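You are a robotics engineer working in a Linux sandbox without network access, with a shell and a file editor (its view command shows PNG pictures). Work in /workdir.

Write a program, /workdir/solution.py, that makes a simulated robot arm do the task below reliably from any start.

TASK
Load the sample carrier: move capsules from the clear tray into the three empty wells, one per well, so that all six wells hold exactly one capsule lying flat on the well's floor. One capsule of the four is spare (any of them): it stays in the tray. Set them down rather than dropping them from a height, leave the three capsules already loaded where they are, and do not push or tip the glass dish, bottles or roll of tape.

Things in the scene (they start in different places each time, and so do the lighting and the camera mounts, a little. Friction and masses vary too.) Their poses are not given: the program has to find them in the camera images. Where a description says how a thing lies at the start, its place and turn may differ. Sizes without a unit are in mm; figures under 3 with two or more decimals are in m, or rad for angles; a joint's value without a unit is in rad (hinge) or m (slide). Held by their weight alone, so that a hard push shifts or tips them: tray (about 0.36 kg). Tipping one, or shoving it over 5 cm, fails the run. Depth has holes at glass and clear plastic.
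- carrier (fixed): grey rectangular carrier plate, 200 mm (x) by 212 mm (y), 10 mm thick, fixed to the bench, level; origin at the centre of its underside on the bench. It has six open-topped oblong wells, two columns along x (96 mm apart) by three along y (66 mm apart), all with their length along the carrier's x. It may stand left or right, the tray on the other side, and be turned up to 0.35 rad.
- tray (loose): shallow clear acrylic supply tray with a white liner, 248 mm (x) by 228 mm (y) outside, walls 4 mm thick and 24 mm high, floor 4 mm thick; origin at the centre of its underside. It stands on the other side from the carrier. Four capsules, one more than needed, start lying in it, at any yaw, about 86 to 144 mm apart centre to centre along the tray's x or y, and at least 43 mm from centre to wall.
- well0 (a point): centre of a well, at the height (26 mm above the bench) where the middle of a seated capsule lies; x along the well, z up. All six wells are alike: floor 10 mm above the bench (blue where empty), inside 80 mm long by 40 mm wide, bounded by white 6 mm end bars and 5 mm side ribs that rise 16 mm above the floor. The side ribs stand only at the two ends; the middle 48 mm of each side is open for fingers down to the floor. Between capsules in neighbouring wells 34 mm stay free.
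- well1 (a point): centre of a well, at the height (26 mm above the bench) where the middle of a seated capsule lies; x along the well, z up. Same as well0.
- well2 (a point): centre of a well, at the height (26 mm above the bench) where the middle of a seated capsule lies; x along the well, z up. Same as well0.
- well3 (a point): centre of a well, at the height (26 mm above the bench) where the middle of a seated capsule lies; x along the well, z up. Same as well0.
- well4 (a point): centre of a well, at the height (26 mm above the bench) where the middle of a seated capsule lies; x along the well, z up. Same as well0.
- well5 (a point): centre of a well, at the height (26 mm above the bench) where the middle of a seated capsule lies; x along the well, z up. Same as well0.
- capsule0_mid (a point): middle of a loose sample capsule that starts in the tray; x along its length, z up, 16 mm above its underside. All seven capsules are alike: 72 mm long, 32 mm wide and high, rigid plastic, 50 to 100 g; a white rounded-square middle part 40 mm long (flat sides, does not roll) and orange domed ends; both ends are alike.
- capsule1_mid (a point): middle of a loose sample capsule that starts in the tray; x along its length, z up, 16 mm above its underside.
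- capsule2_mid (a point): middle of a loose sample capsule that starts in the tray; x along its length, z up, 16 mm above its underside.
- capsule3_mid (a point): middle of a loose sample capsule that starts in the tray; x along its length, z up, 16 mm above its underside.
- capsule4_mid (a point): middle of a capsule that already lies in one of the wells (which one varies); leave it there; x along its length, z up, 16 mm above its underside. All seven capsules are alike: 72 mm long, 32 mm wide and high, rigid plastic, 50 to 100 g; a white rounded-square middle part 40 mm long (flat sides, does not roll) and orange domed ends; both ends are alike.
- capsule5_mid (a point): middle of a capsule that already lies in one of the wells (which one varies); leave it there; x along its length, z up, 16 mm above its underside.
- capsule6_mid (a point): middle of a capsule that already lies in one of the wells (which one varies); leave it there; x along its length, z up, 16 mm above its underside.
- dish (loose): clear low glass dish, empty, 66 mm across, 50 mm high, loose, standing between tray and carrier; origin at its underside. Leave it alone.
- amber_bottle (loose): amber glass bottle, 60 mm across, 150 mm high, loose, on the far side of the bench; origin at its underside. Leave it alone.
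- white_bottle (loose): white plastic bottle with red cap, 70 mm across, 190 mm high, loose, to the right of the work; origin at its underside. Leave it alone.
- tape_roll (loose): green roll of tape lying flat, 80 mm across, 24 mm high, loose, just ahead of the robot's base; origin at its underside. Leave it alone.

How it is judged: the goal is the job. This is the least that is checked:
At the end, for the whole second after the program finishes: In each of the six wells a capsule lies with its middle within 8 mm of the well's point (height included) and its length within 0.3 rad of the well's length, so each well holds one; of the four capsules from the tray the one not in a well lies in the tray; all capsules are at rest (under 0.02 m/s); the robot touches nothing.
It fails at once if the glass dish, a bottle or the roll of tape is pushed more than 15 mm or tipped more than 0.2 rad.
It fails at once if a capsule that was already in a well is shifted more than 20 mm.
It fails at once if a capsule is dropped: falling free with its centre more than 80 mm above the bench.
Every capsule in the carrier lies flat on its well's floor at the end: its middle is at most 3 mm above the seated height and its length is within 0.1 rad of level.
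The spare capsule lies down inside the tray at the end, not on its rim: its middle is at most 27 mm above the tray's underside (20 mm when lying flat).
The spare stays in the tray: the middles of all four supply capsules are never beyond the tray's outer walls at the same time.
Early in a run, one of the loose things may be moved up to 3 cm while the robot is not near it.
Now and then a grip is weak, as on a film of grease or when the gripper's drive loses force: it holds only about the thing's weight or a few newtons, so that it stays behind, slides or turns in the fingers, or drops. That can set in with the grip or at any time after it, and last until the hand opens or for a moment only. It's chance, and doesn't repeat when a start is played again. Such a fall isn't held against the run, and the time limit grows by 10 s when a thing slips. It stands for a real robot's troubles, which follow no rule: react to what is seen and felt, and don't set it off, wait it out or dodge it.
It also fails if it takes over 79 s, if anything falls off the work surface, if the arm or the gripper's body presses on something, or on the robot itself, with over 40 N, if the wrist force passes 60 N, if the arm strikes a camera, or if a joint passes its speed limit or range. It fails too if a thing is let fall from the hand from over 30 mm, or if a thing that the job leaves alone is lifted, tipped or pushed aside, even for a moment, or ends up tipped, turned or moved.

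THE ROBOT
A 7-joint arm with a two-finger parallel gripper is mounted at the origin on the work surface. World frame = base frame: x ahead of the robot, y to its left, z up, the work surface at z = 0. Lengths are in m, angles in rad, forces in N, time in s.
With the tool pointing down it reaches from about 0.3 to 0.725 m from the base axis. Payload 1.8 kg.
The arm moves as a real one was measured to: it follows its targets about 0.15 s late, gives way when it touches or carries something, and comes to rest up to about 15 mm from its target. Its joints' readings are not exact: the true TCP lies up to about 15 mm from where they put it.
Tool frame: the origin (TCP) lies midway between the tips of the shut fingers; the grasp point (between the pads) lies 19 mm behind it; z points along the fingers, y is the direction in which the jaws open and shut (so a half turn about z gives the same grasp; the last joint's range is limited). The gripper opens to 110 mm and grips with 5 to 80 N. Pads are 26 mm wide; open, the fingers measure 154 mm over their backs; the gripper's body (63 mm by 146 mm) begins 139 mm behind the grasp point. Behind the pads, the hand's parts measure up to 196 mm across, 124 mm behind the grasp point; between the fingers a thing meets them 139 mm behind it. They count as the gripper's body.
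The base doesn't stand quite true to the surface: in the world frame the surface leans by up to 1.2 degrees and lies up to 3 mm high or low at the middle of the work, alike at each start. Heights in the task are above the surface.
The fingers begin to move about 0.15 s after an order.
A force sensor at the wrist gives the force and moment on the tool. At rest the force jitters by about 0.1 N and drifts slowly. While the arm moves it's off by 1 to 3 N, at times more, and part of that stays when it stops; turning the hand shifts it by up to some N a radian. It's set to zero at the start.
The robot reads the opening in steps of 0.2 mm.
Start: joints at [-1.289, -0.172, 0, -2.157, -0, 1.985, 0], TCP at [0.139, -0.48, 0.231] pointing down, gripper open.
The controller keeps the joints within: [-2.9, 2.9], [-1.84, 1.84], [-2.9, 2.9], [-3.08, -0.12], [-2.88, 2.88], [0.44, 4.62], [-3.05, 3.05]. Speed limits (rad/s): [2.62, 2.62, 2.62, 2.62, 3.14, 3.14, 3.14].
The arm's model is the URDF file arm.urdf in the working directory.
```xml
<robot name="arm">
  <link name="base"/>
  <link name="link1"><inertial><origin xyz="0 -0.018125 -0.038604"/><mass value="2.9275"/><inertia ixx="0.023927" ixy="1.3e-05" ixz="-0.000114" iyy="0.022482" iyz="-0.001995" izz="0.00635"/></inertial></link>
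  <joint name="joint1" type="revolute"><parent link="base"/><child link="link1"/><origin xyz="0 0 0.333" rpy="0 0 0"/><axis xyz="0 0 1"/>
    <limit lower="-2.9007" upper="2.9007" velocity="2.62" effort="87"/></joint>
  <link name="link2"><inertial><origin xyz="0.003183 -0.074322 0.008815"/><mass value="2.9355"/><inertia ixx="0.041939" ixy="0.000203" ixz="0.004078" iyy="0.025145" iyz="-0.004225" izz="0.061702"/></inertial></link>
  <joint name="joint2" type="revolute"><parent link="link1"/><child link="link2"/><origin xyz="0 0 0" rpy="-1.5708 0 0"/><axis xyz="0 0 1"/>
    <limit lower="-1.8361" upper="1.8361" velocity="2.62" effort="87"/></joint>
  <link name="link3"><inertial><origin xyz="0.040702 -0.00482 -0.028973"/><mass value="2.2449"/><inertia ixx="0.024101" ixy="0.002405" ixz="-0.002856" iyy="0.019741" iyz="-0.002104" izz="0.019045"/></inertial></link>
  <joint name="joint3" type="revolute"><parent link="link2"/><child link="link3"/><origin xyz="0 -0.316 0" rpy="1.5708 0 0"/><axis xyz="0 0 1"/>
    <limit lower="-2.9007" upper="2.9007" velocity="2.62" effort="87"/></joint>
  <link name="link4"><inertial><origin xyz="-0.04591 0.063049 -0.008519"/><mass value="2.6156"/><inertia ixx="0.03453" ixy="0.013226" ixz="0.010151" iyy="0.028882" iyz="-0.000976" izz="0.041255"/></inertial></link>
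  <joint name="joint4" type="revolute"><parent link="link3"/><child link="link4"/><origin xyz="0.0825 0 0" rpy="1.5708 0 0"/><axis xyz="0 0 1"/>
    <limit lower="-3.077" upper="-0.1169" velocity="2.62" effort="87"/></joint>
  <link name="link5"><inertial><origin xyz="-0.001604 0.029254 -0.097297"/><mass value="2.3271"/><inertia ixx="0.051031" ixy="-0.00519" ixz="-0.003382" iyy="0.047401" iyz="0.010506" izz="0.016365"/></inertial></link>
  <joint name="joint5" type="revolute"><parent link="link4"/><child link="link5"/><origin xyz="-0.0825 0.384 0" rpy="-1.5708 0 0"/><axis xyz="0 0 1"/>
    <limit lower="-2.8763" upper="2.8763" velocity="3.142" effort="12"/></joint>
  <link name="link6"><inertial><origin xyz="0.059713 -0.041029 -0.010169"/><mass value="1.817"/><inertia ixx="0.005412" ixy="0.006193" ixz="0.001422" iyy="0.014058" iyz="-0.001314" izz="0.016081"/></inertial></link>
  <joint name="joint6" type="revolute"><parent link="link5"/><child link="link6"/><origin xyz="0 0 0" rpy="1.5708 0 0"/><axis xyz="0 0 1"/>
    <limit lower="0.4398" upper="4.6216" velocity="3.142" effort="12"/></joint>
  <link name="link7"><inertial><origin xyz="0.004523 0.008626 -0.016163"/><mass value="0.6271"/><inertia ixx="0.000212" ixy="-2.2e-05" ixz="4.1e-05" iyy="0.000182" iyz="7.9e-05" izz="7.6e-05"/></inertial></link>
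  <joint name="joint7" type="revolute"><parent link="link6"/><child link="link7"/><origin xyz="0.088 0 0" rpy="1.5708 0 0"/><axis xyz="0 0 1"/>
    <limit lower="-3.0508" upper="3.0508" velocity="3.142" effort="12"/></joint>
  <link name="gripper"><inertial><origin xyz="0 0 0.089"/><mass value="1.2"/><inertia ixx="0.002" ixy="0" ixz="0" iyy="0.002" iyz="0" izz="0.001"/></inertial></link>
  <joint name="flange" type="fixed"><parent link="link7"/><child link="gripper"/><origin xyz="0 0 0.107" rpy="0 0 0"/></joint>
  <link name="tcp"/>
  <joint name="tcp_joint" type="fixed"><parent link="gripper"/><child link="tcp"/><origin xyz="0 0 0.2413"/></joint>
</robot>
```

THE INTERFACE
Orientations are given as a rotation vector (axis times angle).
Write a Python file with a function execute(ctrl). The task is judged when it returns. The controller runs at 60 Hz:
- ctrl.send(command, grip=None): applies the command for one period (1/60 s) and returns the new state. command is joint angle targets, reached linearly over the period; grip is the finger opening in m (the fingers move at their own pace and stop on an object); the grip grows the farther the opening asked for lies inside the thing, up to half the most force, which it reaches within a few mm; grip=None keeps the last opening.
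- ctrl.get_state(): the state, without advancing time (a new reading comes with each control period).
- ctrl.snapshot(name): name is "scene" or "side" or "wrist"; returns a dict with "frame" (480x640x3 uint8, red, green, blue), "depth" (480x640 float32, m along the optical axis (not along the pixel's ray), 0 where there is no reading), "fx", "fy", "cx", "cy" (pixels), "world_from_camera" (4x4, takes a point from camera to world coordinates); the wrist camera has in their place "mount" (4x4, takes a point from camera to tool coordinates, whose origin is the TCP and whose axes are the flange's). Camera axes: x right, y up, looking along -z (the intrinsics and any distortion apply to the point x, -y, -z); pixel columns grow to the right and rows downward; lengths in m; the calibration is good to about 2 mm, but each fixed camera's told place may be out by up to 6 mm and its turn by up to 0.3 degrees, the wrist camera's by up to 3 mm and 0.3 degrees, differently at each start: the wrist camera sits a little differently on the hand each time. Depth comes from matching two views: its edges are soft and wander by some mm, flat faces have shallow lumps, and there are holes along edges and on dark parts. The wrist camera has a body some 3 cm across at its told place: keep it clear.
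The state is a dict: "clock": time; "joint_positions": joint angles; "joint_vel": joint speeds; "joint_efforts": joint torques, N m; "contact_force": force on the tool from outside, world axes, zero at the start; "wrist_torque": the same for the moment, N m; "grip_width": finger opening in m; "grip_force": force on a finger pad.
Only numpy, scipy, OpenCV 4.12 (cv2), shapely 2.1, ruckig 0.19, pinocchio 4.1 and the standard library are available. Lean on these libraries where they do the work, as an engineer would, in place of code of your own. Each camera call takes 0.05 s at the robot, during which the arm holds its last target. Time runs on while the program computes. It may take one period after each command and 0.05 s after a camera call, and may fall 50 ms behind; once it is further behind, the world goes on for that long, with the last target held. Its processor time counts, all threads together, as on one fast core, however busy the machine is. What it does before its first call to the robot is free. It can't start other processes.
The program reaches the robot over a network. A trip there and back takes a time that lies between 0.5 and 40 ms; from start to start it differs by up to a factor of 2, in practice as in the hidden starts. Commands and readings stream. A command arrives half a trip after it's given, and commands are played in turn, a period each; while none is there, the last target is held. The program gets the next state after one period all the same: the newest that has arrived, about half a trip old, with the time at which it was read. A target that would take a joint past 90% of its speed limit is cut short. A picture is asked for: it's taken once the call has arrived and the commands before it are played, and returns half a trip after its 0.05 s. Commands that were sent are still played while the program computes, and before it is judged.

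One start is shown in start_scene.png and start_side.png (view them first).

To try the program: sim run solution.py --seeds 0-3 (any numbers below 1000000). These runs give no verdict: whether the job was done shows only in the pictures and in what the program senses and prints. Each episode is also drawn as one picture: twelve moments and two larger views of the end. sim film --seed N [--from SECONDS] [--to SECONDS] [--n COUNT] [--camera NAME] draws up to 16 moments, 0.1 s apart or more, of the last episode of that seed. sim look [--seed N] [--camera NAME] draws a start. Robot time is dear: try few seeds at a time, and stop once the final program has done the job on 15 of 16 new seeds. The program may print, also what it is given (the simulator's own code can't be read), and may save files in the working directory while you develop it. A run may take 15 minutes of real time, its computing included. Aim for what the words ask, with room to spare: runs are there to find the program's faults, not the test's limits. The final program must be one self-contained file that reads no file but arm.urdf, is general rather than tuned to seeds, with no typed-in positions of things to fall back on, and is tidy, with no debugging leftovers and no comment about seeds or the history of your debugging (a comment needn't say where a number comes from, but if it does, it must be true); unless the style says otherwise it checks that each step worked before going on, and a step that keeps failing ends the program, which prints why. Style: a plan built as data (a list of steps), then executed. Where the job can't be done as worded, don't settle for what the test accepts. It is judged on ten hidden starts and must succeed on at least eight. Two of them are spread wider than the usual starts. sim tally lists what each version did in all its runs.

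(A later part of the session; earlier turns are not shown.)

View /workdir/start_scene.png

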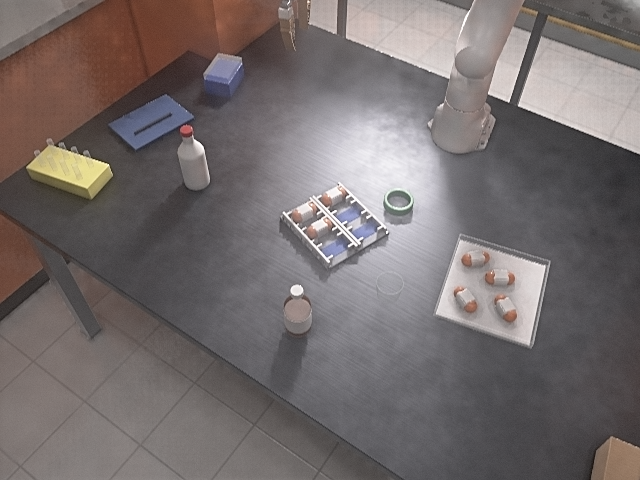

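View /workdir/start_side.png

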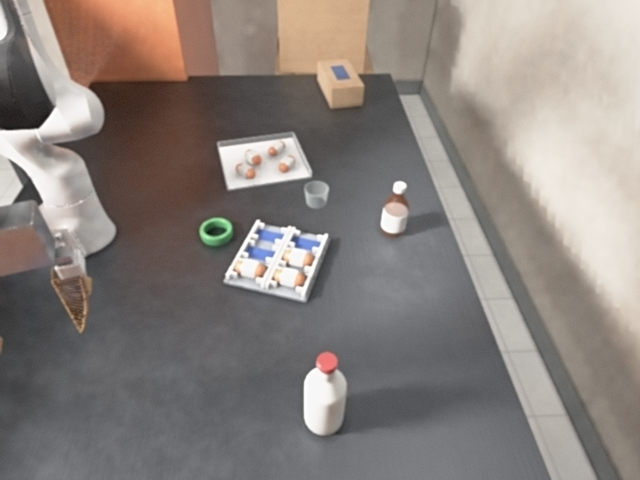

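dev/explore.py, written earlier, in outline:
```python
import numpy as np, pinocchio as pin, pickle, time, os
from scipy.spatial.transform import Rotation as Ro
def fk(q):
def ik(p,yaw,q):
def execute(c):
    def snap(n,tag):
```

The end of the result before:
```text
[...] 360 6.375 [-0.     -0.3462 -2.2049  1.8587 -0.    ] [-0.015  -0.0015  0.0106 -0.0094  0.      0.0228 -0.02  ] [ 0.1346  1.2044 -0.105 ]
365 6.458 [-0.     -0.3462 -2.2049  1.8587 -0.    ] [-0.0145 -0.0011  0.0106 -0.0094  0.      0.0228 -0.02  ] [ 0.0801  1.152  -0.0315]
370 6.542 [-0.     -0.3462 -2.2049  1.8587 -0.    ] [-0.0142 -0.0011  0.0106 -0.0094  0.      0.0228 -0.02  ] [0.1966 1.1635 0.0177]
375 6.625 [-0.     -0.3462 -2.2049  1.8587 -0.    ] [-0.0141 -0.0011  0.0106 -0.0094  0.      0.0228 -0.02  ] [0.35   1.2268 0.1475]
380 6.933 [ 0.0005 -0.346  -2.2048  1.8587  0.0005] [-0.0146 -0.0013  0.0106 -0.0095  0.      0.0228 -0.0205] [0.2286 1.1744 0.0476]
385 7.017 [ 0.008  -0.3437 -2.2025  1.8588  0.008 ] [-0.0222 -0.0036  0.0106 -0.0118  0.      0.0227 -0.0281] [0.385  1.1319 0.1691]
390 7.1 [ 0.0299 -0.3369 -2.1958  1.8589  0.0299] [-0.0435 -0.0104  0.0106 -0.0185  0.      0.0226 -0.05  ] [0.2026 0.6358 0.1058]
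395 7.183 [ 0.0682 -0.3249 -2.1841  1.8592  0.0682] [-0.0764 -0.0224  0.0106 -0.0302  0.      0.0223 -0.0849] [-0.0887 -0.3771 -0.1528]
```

```bash
cd /workdir; cat > dev/fit.py <<'E'
import pickle,sys,numpy as np,pinocchio as pin
sys.path.insert(0,'dev')
from explore import m,d,F
from scipy.signal import savgol_filter
np.set_printoptions(precision=3,suppress=True,linewidth=170)
for f in('data/ex0.pkl','data/ex1.pkl'):
  shots,log=pickle.load(open(f,'rb'))
  Q=np.array([l[0] for l in log]); M=np.array([l[1]['joint_positions'] for l in log]);E=np.array([l[1]['joint_efforts'] for l in log]); t=np.array([l[1]['clock'] for l in log]);V=np.array([l[1]['joint_vel'] for l in log])
  print(np.round(t[:12]*60,2), np.unique(np.round(np.diff(t)*60,1),return_counts=True))
  Vs=savgol_filter(M,7,3,deriv=1,delta=1/60,axis=0); A=savgol_filter(M,9,3,deriv=2,delta=1/60,axis=0)
  print('vel noise',(V-Vs).std(0))
  G=np.array([pin.computeGeneralizedGravity(m,d,q).copy() for q in M]); ID=np.array([pin.rnea(m,d,q,v,a).copy() for q,v,a in zip(M,Vs,A)])
  for off in(0,-0.2413):
   Js=[]
   for q in M:
    J=pin.computeFrameJacobian(m,d,q,F,pin.LOCAL_WORLD_ALIGNED).copy(); pin.framesForwardKinematics(m,d,q)
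    r=d.oMf[F].rotation[:,2]*off; J[:3]-=pin.skew(r)@J[3:]; Js.append(J)
   for dl in range(0,6):
    rows=[];y=[]
    for i in range(10,len(M)):
      J=Js[i]; e=Q[i-dl]-M[i]; v=Vs[i]; Jp=J[:3].T@J[:3]; Jr=J[3:].T@J[3:]
      X=np.c_[np.diag(e),Jp@e,Jr@e,-np.diag(v),-Jp@v,-Jr@v,-np.diag(np.sign(v)),-np.diag(A[i]),np.eye(7)]
      k=abs(v)>.02; rows.append(X[k]); y.append((ID-G)[i][k])
    X=np.vstack(rows);y=np.hstack(y); 
    c=np.linalg.lstsq(np.delete(X,7,1),y-X[:,7]*750,rcond=None)[0]; r=np.delete(X,7,1)@c-y+X[:,7]*750; c=np.insert(c,7,750)
    print(off,dl,round(r.std(),3),'K',c[:9],'D',c[9:18],'\n     F',c[18:25],'arm',c[25:32],'b',c[32:])
  print((E-G)[[175,270,370,470]])
E
python3 dev/fit.py
```

```text
[12.5 13.5 14.5 15.5 16.5 17.5 18.5 19.5 20.5 21.5 22.5 23.5] (array([ 1. ,  4.5,  5. , 13. ]), array([1170,    2,    5,    2]))
vel noise [0.002 0.001 0.002 0.001 0.001 0.001 0.003]
0 0 0.784 K [-49.89   46.99  159.163 -61.094   0.     33.907   8.665 750.     -7.504] D [-4.957  5.176 44.55  -8.317  0.     6.241  1.209 86.132 -0.972] 
     F [ 1.317  1.842  0.742 -0.688 -0.     1.948  0.037] arm [ 0.864  2.23   3.453  0.873 -0.     0.451  0.037] b [ 0.28   1.481  0.49  -1.136  0.     0.178 -0.012]
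0 1 0.643 K [-26.153  55.754 144.219 -56.095   0.     41.553   6.99  750.     -6.28 ] D [-0.959  6.697 34.787 -6.527 -0.     6.835  0.872 76.381 -0.737] 
     F [ 1.486  1.733  0.868 -0.671 -0.     2.214  0.024] arm [0.858 1.99  2.651 0.738 0.    0.475 0.023] b [ 0.25   1.544  0.362 -1.138  0.     0.198 -0.008]
0 2 0.52 K [ -1.951  62.628 129.461 -51.836  -0.     49.673   5.225 750.     -4.978] D [ 2.423  7.663 26.212 -5.004  0.     7.3    0.571 66.525 -0.528] 
     F [ 1.608  1.62   0.951 -0.666 -0.     2.486  0.012] arm [0.782 1.706 1.91  0.593 0.    0.477 0.012] b [ 0.213  1.593  0.246 -1.143  0.     0.218 -0.004]
0 3 0.422 K [ 17.173  67.043 114.147 -48.453  -0.     56.38    3.289 750.     -3.709] D [ 4.518  8.022 18.674 -3.782 -0.     7.401  0.305 56.747 -0.375] 
     F [ 1.595  1.504  0.985 -0.673 -0.     2.701 -0.003] arm [ 0.613  1.382  1.231  0.445 -0.     0.44   0.003] b [ 0.163  1.622  0.143 -1.149  0.     0.234  0.002]
0 4 0.357 K [ 26.737  68.542  97.47  -46.079  -0.     59.59    1.208 750.     -2.643] D [ 5.058  7.772 11.985 -2.882  0.     6.98   0.085 47.234 -0.3  ] 
     F [ 1.413  1.383  0.963 -0.692 -0.     2.794 -0.023] arm [ 0.368  1.027  0.612  0.299  0.     0.362 -0.004] b [ 0.101  1.63   0.055 -1.157  0.     0.242  0.011]
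0 5 0.332 K [ 26.731  67.016  79.091 -44.681  -0.     58.223  -0.853 750.     -1.873] D [ 4.42   6.995  6.039 -2.273 -0.     6.078 -0.07  38.06  -0.294] 
     F [ 1.107  1.258  0.885 -0.719 -0.     2.736 -0.046] arm [ 0.105  0.655  0.057  0.163  0.     0.256 -0.006] b [ 0.034  1.616 -0.018 -1.165  0.     0.24   0.022]
-0.2413 0 0.759 K [-51.186  11.015 128.28   18.071   0.     24.189   8.565 750.     -4.943] D [-6.502  2.196 43.709  4.163 -0.     3.442  1.174 90.596 -0.42 ] 
     F [1.032 1.807 0.456 1.82  0.    0.469 0.092] arm [0.889 2.038 4.016 1.763 0.    0.141 0.067] b [ 0.291  1.34   0.504 -0.729  0.     0.015 -0.038]
-0.2413 1 0.593 K [-27.379  20.573 114.578  22.381   0.     25.289   6.918 750.     -2.992] D [-2.356  4.38  33.939  5.145 -0.     3.269  0.854 80.374 -0.09 ] 
     F [1.196 1.693 0.62  1.718 0.    0.548 0.09 ] arm [0.893 1.809 3.161 1.429 0.    0.139 0.054] b [ 0.259  1.411  0.369 -0.739  0.     0.014 -0.04 ]
-0.2413 2 0.439 K [ -2.037  27.714  99.981  24.674   0.     26.349   5.186 750.     -0.794] D [ 1.257  5.887 25.298  5.614 -0.     3.069  0.572 70.207  0.219] 
     F [1.331 1.57  0.724 1.584 0.    0.629 0.091] arm [ 0.834  1.521  2.366  1.085 -0.     0.132  0.043] b [ 0.22   1.462  0.249 -0.753  0.     0.011 -0.041]
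-0.2413 3 0.301 K [ 19.134  32.023  84.083  25.007  -0.     27.025   3.232 750.      1.517] D [ 3.621  6.701 17.687  5.622  0.     2.803  0.319 60.215  0.465] 
     F [1.342 1.441 0.764 1.428 0.    0.698 0.09 ] arm [0.682 1.187 1.634 0.749 0.    0.118 0.03 ] b [ 0.167  1.491  0.143 -0.772  0.     0.006 -0.042]
-0.2413 4 0.182 K [ 30.96   33.437  66.639  23.556  -0.     27.019   1.01  750.      3.675] D [ 4.393  6.889 10.992  5.252 -0.     2.456  0.101 50.497  0.6  ] 
     F [1.18  1.311 0.741 1.26  0.    0.74  0.082] arm [0.449 0.823 0.963 0.436 0.    0.095 0.017] b [ 0.101  1.499  0.054 -0.794  0.    -0.001 -0.039]
-0.2413 5 0.101 K [ 32.73   32.251  47.774  20.651   0.     26.197  -1.358 750.      5.439] D [ 3.902  6.59   5.16   4.62   0.     2.042 -0.065 41.064  0.611] 
     F [ 0.882  1.184  0.661  1.089 -0.     0.748  0.067] arm [0.188 0.451 0.362 0.155 0.    0.068 0.004] b [ 0.029  1.488 -0.019 -0.816  0.    -0.01  -0.031]
[[ 0.44  -2.64  -0.853 -0.191 -0.066  0.894 -0.481]
 [ 0.487 -2.518 -0.722  0.489 -0.143  0.89  -0.472]
 [ 0.458 -0.862 -0.736  0.544  0.18  -0.805  0.377]
 [ 0.402 -1.316 -0.601  1.655  0.166 -0.342  0.367]]
[13.5 14.5 15.5 16.5 17.5 18.5 19.5 20.5 21.5 22.5 23.5 24.5] (array([ 1. ,  5.5,  6. , 14. , 14.5]), array([1170,    5,    2,    1,    1]))
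vel noise [0.002 0.001 0.002 0.001 0.001 0.001 0.003]
0 0 0.857 K [-59.459  42.272 165.712 -63.623  -0.     28.166   9.786 750.     -8.493] D [-6.868  4.365 44.584 -9.143  0.     5.566  1.437 90.889 -1.165] 
     F [ 1.292  1.883  0.959 -0.722  0.     1.747  0.044] arm [ 0.866  2.334  3.969  0.925 -0.     0.403  0.045] b [ 0.304  1.445  0.553 -1.125  0.     0.175 -0.012]
0 1 0.707 K [-37.042  51.37  150.184 -58.735   0.     35.435   8.066 750.     -7.261] D [-2.793  6.046 35.246 -7.332  0.     6.223  1.066 81.35  -0.909] 
     F [ 1.458  1.772  1.035 -0.704 -0.     2.006  0.029] arm [0.882 2.107 3.117 0.793 0.    0.44  0.028] b [ 0.273  1.511  0.421 -1.128  0.     0.192 -0.008]
0 2 0.574 K [-12.299  58.906 135.198 -54.438  -0.     43.822   6.294 750.     -5.912] D [ 0.976  7.221 27.101 -5.747 -0.     6.852  0.736 71.613 -0.668] 
     F [ 1.611  1.66   1.076 -0.698 -0.     2.293  0.017] arm [ 0.845  1.838  2.327  0.65  -0.     0.463  0.016] b [ 0.239  1.564  0.302 -1.133  0.     0.211 -0.005]
0 3 0.463 K [  9.911  64.353 120.182 -50.819   0.     51.769   4.386 750.     -4.514] D [ 3.738  7.831 20.038 -4.416  0.     7.222  0.443 61.827 -0.467] 
     F [ 1.662  1.546  1.076 -0.702 -0.     2.555  0.004] arm [0.718 1.529 1.599 0.503 0.    0.452 0.007] b [ 0.193  1.602  0.194 -1.14   0.     0.228 -0.001]
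0 4 0.381 K [ 23.962  67.184 104.3   -48.028  -0.     57.11    2.307 750.     -3.231] D [ 4.968  7.843 13.854 -3.375  0.     7.114  0.192 52.193 -0.338] 
     F [ 1.545  1.431  1.029 -0.715  0.     2.722 -0.013] arm [ 0.5    1.187  0.932  0.357  0.     0.397 -0.001] b [ 0.135  1.62   0.098 -1.147  0.     0.239  0.006]
0 5 0.337 K [ 27.679  67.106  86.908 -46.15    0.     58.18    0.168 750.     -2.226] D [ 4.772  7.295  8.356 -2.629 -0.     6.468 -0.002 42.856 -0.29 ] 
     F [ 1.272  1.312  0.932 -0.736 -0.     2.743 -0.034] arm [ 0.234  0.823  0.33   0.217  0.     0.305 -0.005] b [ 0.067  1.617  0.018 -1.156  0.     0.24   0.016]
-0.2413 0 0.844 K [-60.432   5.628 134.046  15.682  -0.     23.293   9.688 750.     -6.285] D [-8.447  0.979 43.064  3.683  0.     3.452  1.396 95.63  -0.666] 
     F [ 1.021  1.854  0.687  1.845 -0.     0.412  0.093] arm [ 0.891  2.125  4.58   1.917 -0.     0.135  0.074] b [ 0.317  1.301  0.571 -0.721  0.     0.018 -0.036]
-0.2413 1 0.672 K [-38.286  15.776 120.217  20.443   0.     24.409   7.973 750.     -4.404] D [-4.254  3.382 33.853  4.799  0.     3.304  1.038 85.546 -0.32 ] 
     F [1.174 1.741 0.802 1.755 0.    0.49  0.088] arm [ 0.912  1.918  3.67   1.589 -0.     0.137  0.059] b [ 0.284  1.378  0.432 -0.731  0.     0.017 -0.037]
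-0.2413 2 0.512 K [-12.799  23.908 105.913  23.384   0.     25.621   6.235 750.     -2.247] D [-0.276  5.168 25.782  5.431 -0.     3.142  0.727 75.417  0.02 ] 
     F [ 1.334  1.621  0.865  1.635 -0.     0.576  0.088] arm [0.89  1.653 2.823 1.247 0.    0.135 0.047] b [ 0.248  1.436  0.307 -0.745  0.     0.015 -0.039]
-0.2413 3 0.367 K [ 11.263  29.524  90.741  24.531  -0.     26.605   4.346 750.      0.123] D [ 2.768  6.292 18.77   5.617 -0.     2.927  0.451 65.356  0.32 ] 
     F [1.409 1.495 0.873 1.491 0.    0.657 0.089] arm [0.783 1.339 2.038 0.907 0.    0.125 0.036] b [ 0.201  1.475  0.195 -0.762  0.     0.011 -0.041]
-0.2413 4 0.237 K [ 27.77   32.389  74.343  23.99   -0.     27.011   2.201 750.      2.485] D [ 4.282  6.775 12.686  5.418 -0.     2.629  0.208 55.481  0.529] 
     F [ 1.317  1.368  0.825  1.332 -0.     0.718  0.086] arm [ 0.581  0.99   1.315  0.584 -0.     0.107  0.023] b [ 0.139  1.493  0.098 -0.783  0.     0.004 -0.04 ]
-0.2413 5 0.133 K [ 33.726  32.621  56.582  21.961  -0.     26.62   -0.153 750.      4.545] D [ 4.294  6.716  7.4    4.919  0.     2.249  0.011 45.864  0.612] 
     F [ 1.061  1.244  0.724  1.167 -0.     0.745  0.075] arm [0.321 0.624 0.661 0.289 0.    0.082 0.01 ] b [ 0.067  1.493  0.016 -0.805  0.    -0.005 -0.035]
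[[ 0.44  -2.638 -0.857 -0.203 -0.056  0.907 -0.495]
 [ 0.507 -2.508 -0.725  0.515 -0.127  0.881 -0.484]
 [ 0.464 -0.866 -0.758  0.546  0.16  -0.802  0.379]
 [ 0.402 -1.312 -0.603  1.681  0.164 -0.357  0.371]]
```

```bash
cd /workdir; sed -i 's/for off in(0,-0.2413)/for off in(-0.2413,)/; s/range(0,6)/range(5,9)/' dev/fit.py; sed -i 's/e=Q\[i-dl\]-M\[i\]/e=Q[i-dl]-M[i]/; s/for i in range(10,len(M)):/for i in range(12,len(M)):/' dev/fit.py; python3 dev/fit.py
cat > dev/t.py <<'E'
import pickle,numpy as np
np.set_printoptions(precision=4,suppress=True,linewidth=170)
shots,log=pickle.load(open('data/ex0.pkl','rb'))
for l in log[:30]: print(l[0][[1,3,5]],l[1]['joint_positions'][[1,3,5]],l[1]['joint_efforts'][[1,3,5]])
w=np.array([l[1]['grip_width'] for l in log]); i=np.argmax(w<.109); print(w[i-3:i+50]); 
print([ (s['tag'],round(s['state']['clock'],3)) for s in shots])
E
python3 dev/t.py
```

```text
[12.5 13.5 14.5 15.5 16.5 17.5 18.5 19.5 20.5 21.5 22.5 23.5] (array([ 1. ,  4.5,  5. , 13. ]), array([1170,    2,    5,    2]))
vel noise [0.002 0.001 0.002 0.001 0.001 0.001 0.003]
-0.2413 5 0.101 K [ 32.73   32.251  47.774  20.651   0.     26.197  -1.358 750.      5.439] D [ 3.902  6.59   5.16   4.62   0.     2.042 -0.065 41.064  0.611] 
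     F [ 0.882  1.184  0.661  1.089 -0.     0.748  0.067] arm [0.188 0.451 0.362 0.155 0.    0.068 0.004] b [ 0.029  1.488 -0.019 -0.816  0.    -0.01  -0.031]
-0.2413 6 0.105 K [ 27.813  28.947  28.009  16.775   0.     24.589  -3.669 750.      6.747] D [ 2.816  5.971  0.25   3.859  0.     1.596 -0.158 31.833  0.52 ] 
     F [0.531 1.061 0.534 0.925 0.    0.722 0.047] arm [-0.046  0.092 -0.163 -0.084 -0.     0.041 -0.005] b [-0.041  1.462 -0.074 -0.838  0.    -0.02  -0.021]
-0.2413 7 0.164 K [ 20.289  23.957   7.974  12.443   0.     22.338  -5.764 750.      7.702] D [ 1.666  5.183 -3.629  3.085  0.     1.158 -0.171 22.685  0.367] 
     F [ 0.193  0.943  0.372  0.771 -0.     0.67   0.025] arm [-0.225 -0.236 -0.601 -0.277  0.     0.016 -0.009] b [-0.104  1.423 -0.115 -0.859  0.    -0.032 -0.01 ]
-0.2413 8 0.223 K [ 12.822  17.553 -11.89    8.059  -0.     19.651  -7.577 750.      8.472] D [ 0.692  4.345 -6.393  2.376  0.     0.765 -0.109 13.531  0.184] 
     F [-0.103  0.832  0.186  0.629 -0.     0.603  0.006] arm [-0.342 -0.524 -0.948 -0.422  0.    -0.005 -0.01 ] b [-0.16   1.374 -0.146 -0.879  0.    -0.044 -0.001]
[[ 0.44  -2.64  -0.853 -0.191 -0.066  0.894 -0.481]
 [ 0.487 -2.518 -0.722  0.489 -0.143  0.89  -0.472]
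 [ 0.458 -0.862 -0.736  0.544  0.18  -0.805  0.377]
 [ 0.402 -1.316 -0.601  1.655  0.166 -0.342  0.367]]
[13.5 14.5 15.5 16.5 17.5 18.5 19.5 20.5 21.5 22.5 23.5 24.5] (array([ 1. ,  5.5,  6. , 14. , 14.5]), array([1170,    5,    2,    1,    1]))
vel noise [0.002 0.001 0.002 0.001 0.001 0.001 0.003]
-0.2413 5 0.133 K [ 33.726  32.621  56.582  21.961  -0.     26.62   -0.153 750.      4.545] D [ 4.294  6.716  7.4    4.919  0.     2.249  0.011 45.864  0.612] 
     F [ 1.061  1.244  0.724  1.167 -0.     0.745  0.075] arm [0.321 0.624 0.661 0.289 0.    0.082 0.01 ] b [ 0.067  1.493  0.016 -0.805  0.    -0.005 -0.035]
-0.2413 6 0.09 K [ 31.123  30.61   37.735  18.801  -0.     25.383  -2.536 750.      6.129] D [ 3.399  6.264  2.875  4.235  0.     1.814 -0.121 36.478  0.573] 
     F [0.715 1.124 0.58  1.007 0.    0.735 0.057] arm [ 0.066  0.262  0.081  0.031  0.     0.054 -0.001] b [-0.006  1.477 -0.047 -0.827  0.    -0.015 -0.026]
-0.2413 7 0.131 K [ 24.209  26.793  18.351  14.967  -0.     23.38   -4.758 750.      7.263] D [ 2.237  5.574 -0.816  3.484 -0.     1.364 -0.174 27.225  0.449] 
     F [ 0.36   1.011  0.405  0.855 -0.     0.693  0.036] arm [-0.143 -0.077 -0.413 -0.183  0.     0.027 -0.008] b [-0.073  1.448 -0.095 -0.847  0.    -0.027 -0.016]
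-0.2413 8 0.193 K [ 16.428  21.47   -1.079  10.882   0.     20.787  -6.712 750.      8.102] D [ 1.176  4.771 -3.581  2.755  0.     0.942 -0.149 18.006  0.278] 
     F [0.04  0.903 0.208 0.714 0.    0.629 0.015] arm [-0.291 -0.381 -0.814 -0.352 -0.     0.004 -0.01 ] b [-0.132  1.408 -0.131 -0.867  0.    -0.039 -0.005]
[[ 0.44  -2.638 -0.857 -0.203 -0.056  0.907 -0.495]
 [ 0.507 -2.508 -0.725  0.515 -0.127  0.881 -0.484]
 [ 0.464 -0.866 -0.758  0.546  0.16  -0.802  0.379]
 [ 0.402 -1.312 -0.603  1.681  0.164 -0.357  0.371]]
[-0.1674 -2.1561  1.9854] [-0.1675 -2.1561  1.9854] [-27.8453  25.6436   2.7211]
[-0.1675 -2.1559  1.9852] [-0.1674 -2.1561  1.9854] [-27.8417  25.6301   2.7351]
[-0.1675 -2.1556  1.9849] [-0.1675 -2.1561  1.9854] [-27.8357  25.6301   2.7256]
[-0.1676 -2.1549  1.9841] [-0.1674 -2.1561  1.9854] [-27.8472  25.6383   2.7258]
[-0.1677 -2.1539  1.983 ] [-0.1675 -2.1561  1.9854] [-27.8643  25.6357   2.725 ]
[-0.1679 -2.1524  1.9814] [-0.1674 -2.1561  1.9854] [-27.4013  25.3889   2.675 ]
[-0.1681 -2.1505  1.9792] [-0.1674 -2.1561  1.9854] [-26.9773  25.1035   2.6462]
[-0.1685 -2.148   1.9765] [-0.1673 -2.1561  1.9854] [-27.1153  25.1988   2.6451]
[-0.1688 -2.145   1.9731] [-0.1672 -2.1561  1.9854] [-27.2129  25.3063   2.6702]
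[-0.1693 -2.1414  1.9691] [-0.1671 -2.1561  1.9854] [-27.4311  25.5069   2.67  ]
[-0.1698 -2.1373  1.9645] [-0.1669 -2.1561  1.9854] [-27.6497  25.7538   2.6942]
[-0.1704 -2.1326  1.9593] [-0.1669 -2.1561  1.9854] [-27.9057  26.0563   2.687 ]
[-0.171  -2.1273  1.9535] [-0.1668 -2.1561  1.9854] [-28.2045  26.4434   2.6831]
[-0.1718 -2.1215  1.947 ] [-0.1668 -2.1561  1.9854] [-28.6286  26.9625   2.7139]
[-0.1726 -2.1152  1.94  ] [-0.1668 -2.156   1.9854] [-29.0403  27.3697   2.6539]
[-0.1734 -2.1084  1.9325] [-0.1668 -2.1557  1.9854] [-29.5018  27.8431   2.6041]
[-0.1743 -2.1012  1.9245] [-0.1668 -2.1552  1.9854] [-30.0114  28.3333   2.5272]
[-0.1753 -2.0936  1.916 ] [-0.1668 -2.1543  1.9854] [-30.4814  28.7322   2.439 ]
[-0.1763 -2.0857  1.9072] [-0.1668 -2.1531  1.9854] [-30.9034  29.0093   2.2746]
[-0.1773 -2.0774  1.898 ] [-0.1668 -2.1513  1.9854] [-31.349  29.325   2.092]
[-0.1784 -2.0689  1.8886] [-0.1668 -2.1491  1.9852] [-31.7363  29.4737   1.9371]
[-0.1794 -2.0603  1.879 ] [-0.1668 -2.1461  1.9843] [-32.147   29.6264   1.8756]
[-0.1805 -2.0515  1.8692] [-0.1669 -2.1424  1.9826] [-32.5026  29.7557   1.8374]
[-0.1816 -2.0426  1.8594] [-0.167  -2.1379  1.9799] [-32.8106  29.8048   1.8316]
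[-0.1828 -2.0338  1.8495] [-0.1671 -2.1326  1.9761] [-33.0382  29.8076   1.8257]
[-0.1839 -2.025   1.8398] [-0.1674 -2.1267  1.9714] [-33.1615  29.7659   1.8338]
[-0.1849 -2.0163  1.8301] [-0.1678 -2.12    1.9656] [-33.221   29.6507   1.8229]
[-0.186  -2.0078  1.8207] [-0.1684 -2.1128  1.959 ] [-33.1762  29.4843   1.8135]
[-0.187  -1.9995  1.8115] [-0.1691 -2.105   1.9516] [-33.0542  29.2581   1.7964]
[-0.188  -1.9916  1.8027] [-0.17   -2.0968  1.9435] [-32.8092  28.9788   1.7839]
[0.1105 0.1105 0.1105 0.1089 0.1057 0.1014 0.0963 0.0906 0.0845 0.0781 0.0716 0.0653 0.0609 0.0576 0.0554 0.0539 0.0527 0.0518 0.0513 0.051  0.0506 0.0504 0.0503 0.0503
 0.0501 0.0501 0.0501 0.0501 0.0501 0.0501 0.0501 0.0499 0.0499 0.0499 0.0499 0.0499 0.0499 0.0499 0.0499 0.0499 0.0499 0.0499 0.0499 0.0499 0.0499 0.0499 0.0499 0.0499
 0.0499 0.0499 0.0499 0.0499 0.0499]
[('start', 0.058), ('start', 0.125), ('start', 0.192), ('a', 3.217), ('b', 4.95), ('c', 6.683), ('c', 6.75), ('c', 6.817), ('d', 8.55), ('e', 10.283), ('f', 12.208), ('g', 14.742), ('h', 16.675), ('h', 16.742), ('h', 16.808), ('i', 18.542), ('j', 20.775)]
```

```bash
cd /workdir; cat > dev/fit2.py <<'E'
import pickle,sys,numpy as np,pinocchio as pin
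sys.path.insert(0,'dev')
from explore import m,d,F
from scipy.signal import savgol_filter
np.set_printoptions(precision=3,suppress=True,linewidth=170)
for f in sys.argv[1:]:
  log=pickle.load(open(f,'rb'))[1]
  Q=np.array([l[0] for l in log]); M=np.array([l[1]['joint_positions'] for l in log]);E=np.array([l[1]['joint_efforts'] for l in log]); t=np.array([l[1]['clock'] for l in log]);V=np.array([l[1]['joint_vel'] for l in log])
  Vs=savgol_filter(M,7,3,deriv=1,delta=1/60,axis=0); A=savgol_filter(M,9,3,deriv=2,delta=1/60,axis=0)
  G=np.array([pin.computeGeneralizedGravity(m,d,q).copy() for q in M]); ID=np.array([pin.rnea(m,d,q,v,a).copy() for q,v,a in zip(M,Vs,A)])
  Js=[]
  for q in M:
    J=pin.computeFrameJacobian(m,d,q,F,pin.LOCAL_WORLD_ALIGNED).copy(); pin.framesForwardKinematics(m,d,q)
    r=d.oMf[F].rotation[:,2]*-.2413; J[:3]-=pin.skew(r)@J[3:]; Js.append(J)
  for dl in (4,5,6,7):
    rows=[];y=[]
    for i in range(12,len(M)):
      J=Js[i]; e=Q[i-dl]-M[i]; v=Vs[i]; Jp=J[:3].T@J[:3]; Jr=J[3:].T@J[3:]
      rows.append(np.c_[np.diag(e),Jp@e,Jr@e,-np.diag(v),-Jp@v,-Jr@v,np.eye(7)]); y.append((E-G)[i])
    X=np.vstack(rows);y=np.hstack(y); c=np.linalg.lstsq(X,y,rcond=None)[0]
    print(dl,(X@c-y).reshape(-1,7).std(0),'K',c[:9],'D',c[9:18],'b',c[18:])
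  for j in range(7):
    k=abs(Vs[:,j])>.02
    if k.sum()<10: continue
    X=np.c_[np.sign(Vs[k,j]),Vs[k,j],A[k,j],np.ones(k.sum())]; y=(E-ID)[k,j]; c=np.linalg.lstsq(X,y,rcond=None)[0]; print(j,c,(X@c-y).std())
E
python3 dev/fit2.py data/ex0.pkl data/ex1.pkl
```

```text
4 [0.16  0.218 0.161 0.137 0.079 0.082 0.203] K [  34.533   34.097   55.93    24.512 1037.12    26.104    6.653  575.304   10.229] D [ 5.109  6.218  3.434  4.753 -5.396  2.377  0.671 38.614  1.704] b [-0.203 -0.499 -0.248 -0.016 -0.009 -0.043 -0.104]
5 [0.121 0.17  0.131 0.105 0.072 0.035 0.189] K [ 38.612  31.847  51.536  24.579 922.625  26.58    7.213 685.493  11.533] D [ 4.8    6.636  3.703  4.995 -5.473  2.081  0.661 37.177  1.709] b [-0.238 -0.325 -0.282 -0.138 -0.01  -0.062 -0.104]
6 [0.138 0.163 0.143 0.119 0.075 0.03  0.194] K [ 42.346  30.757  47.267  23.693 918.129  27.343   7.106 801.517  12.143] D [ 4.334  7.375  4.193  5.216 -5.369  1.75   0.546 32.545  1.579] b [-0.27  -0.135 -0.315 -0.264 -0.009 -0.078 -0.105]
7 [0.21  0.215 0.198 0.183 0.086 0.067 0.213] K [  45.514   31.408   43.599   22.004 1036.553   28.4      6.456  907.61    11.972] D [ 3.736  8.309  5.057  5.398 -5.125  1.373  0.373 23.813  1.34 ] b [-0.296  0.05  -0.342 -0.378 -0.005 -0.087 -0.105]
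0 [ 0.862 -0.699  0.115 -0.329] 0.10171397122825977
1 [ 1.036 -0.572  0.265 -1.642] 0.15829287543003506
2 [ 0.564 -2.407  0.476 -0.423] 0.28312697545084414
3 [ 0.919 -0.236  0.061  0.674] 0.1388685737250421
5 [ 0.927  0.029  0.054 -0.04 ] 0.03411223979911882
6 [ 0.49  -0.019  0.033  0.017] 0.04555442665324876
4 [0.187 0.248 0.183 0.16  0.085 0.108 0.216] K [  32.478   35.437   58.093   24.238 1050.392   25.873    6.176  523.802    9.421] D [ 5.207  6.121  3.302  4.629 -3.932  2.502  0.638 38.359  1.657] b [-0.186 -0.579 -0.232  0.041 -0.008 -0.031 -0.104]
5 [0.138 0.192 0.143 0.118 0.075 0.058 0.194] K [ 36.6    32.944  53.777  24.711 874.21   26.288   7.008 627.402  10.948] D [ 4.974  6.382  3.51   4.875 -3.813  2.23   0.68  38.105  1.722] b [-0.221 -0.417 -0.265 -0.074 -0.011 -0.051 -0.105]
6 [0.121 0.159 0.13  0.103 0.072 0.022 0.189] K [ 40.557  31.15   49.364  24.331 760.284  26.89    7.245 741.903  11.939] D [ 4.586  6.959  3.868  5.108 -3.524  1.917  0.615 35.232  1.66 ] b [-0.255 -0.234 -0.299 -0.199 -0.011 -0.069 -0.105]
7 [0.169 0.182 0.166 0.146 0.08  0.047 0.202] K [ 44.039  30.878  45.317  23.006 765.537  27.818   6.833 855.229  12.15 ] D [ 4.049  7.819  4.524  5.312 -3.077  1.566  0.464 28.646  1.47 ] b [-0.284 -0.043 -0.329 -0.322 -0.009 -0.082 -0.105]
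0 [ 0.856 -0.692  0.112 -0.328] 0.1020189243226395
1 [ 1.033 -0.559  0.258 -1.641] 0.15952540522501824
2 [ 0.591 -2.877  0.474 -0.421] 0.2856135284444669
3 [ 0.921 -0.242  0.059  0.674] 0.1391819316703109
5 [ 0.929  0.026  0.053 -0.04 ] 0.034190483907363664
6 [ 0.491 -0.02   0.033  0.016] 0.04601256403792393
```

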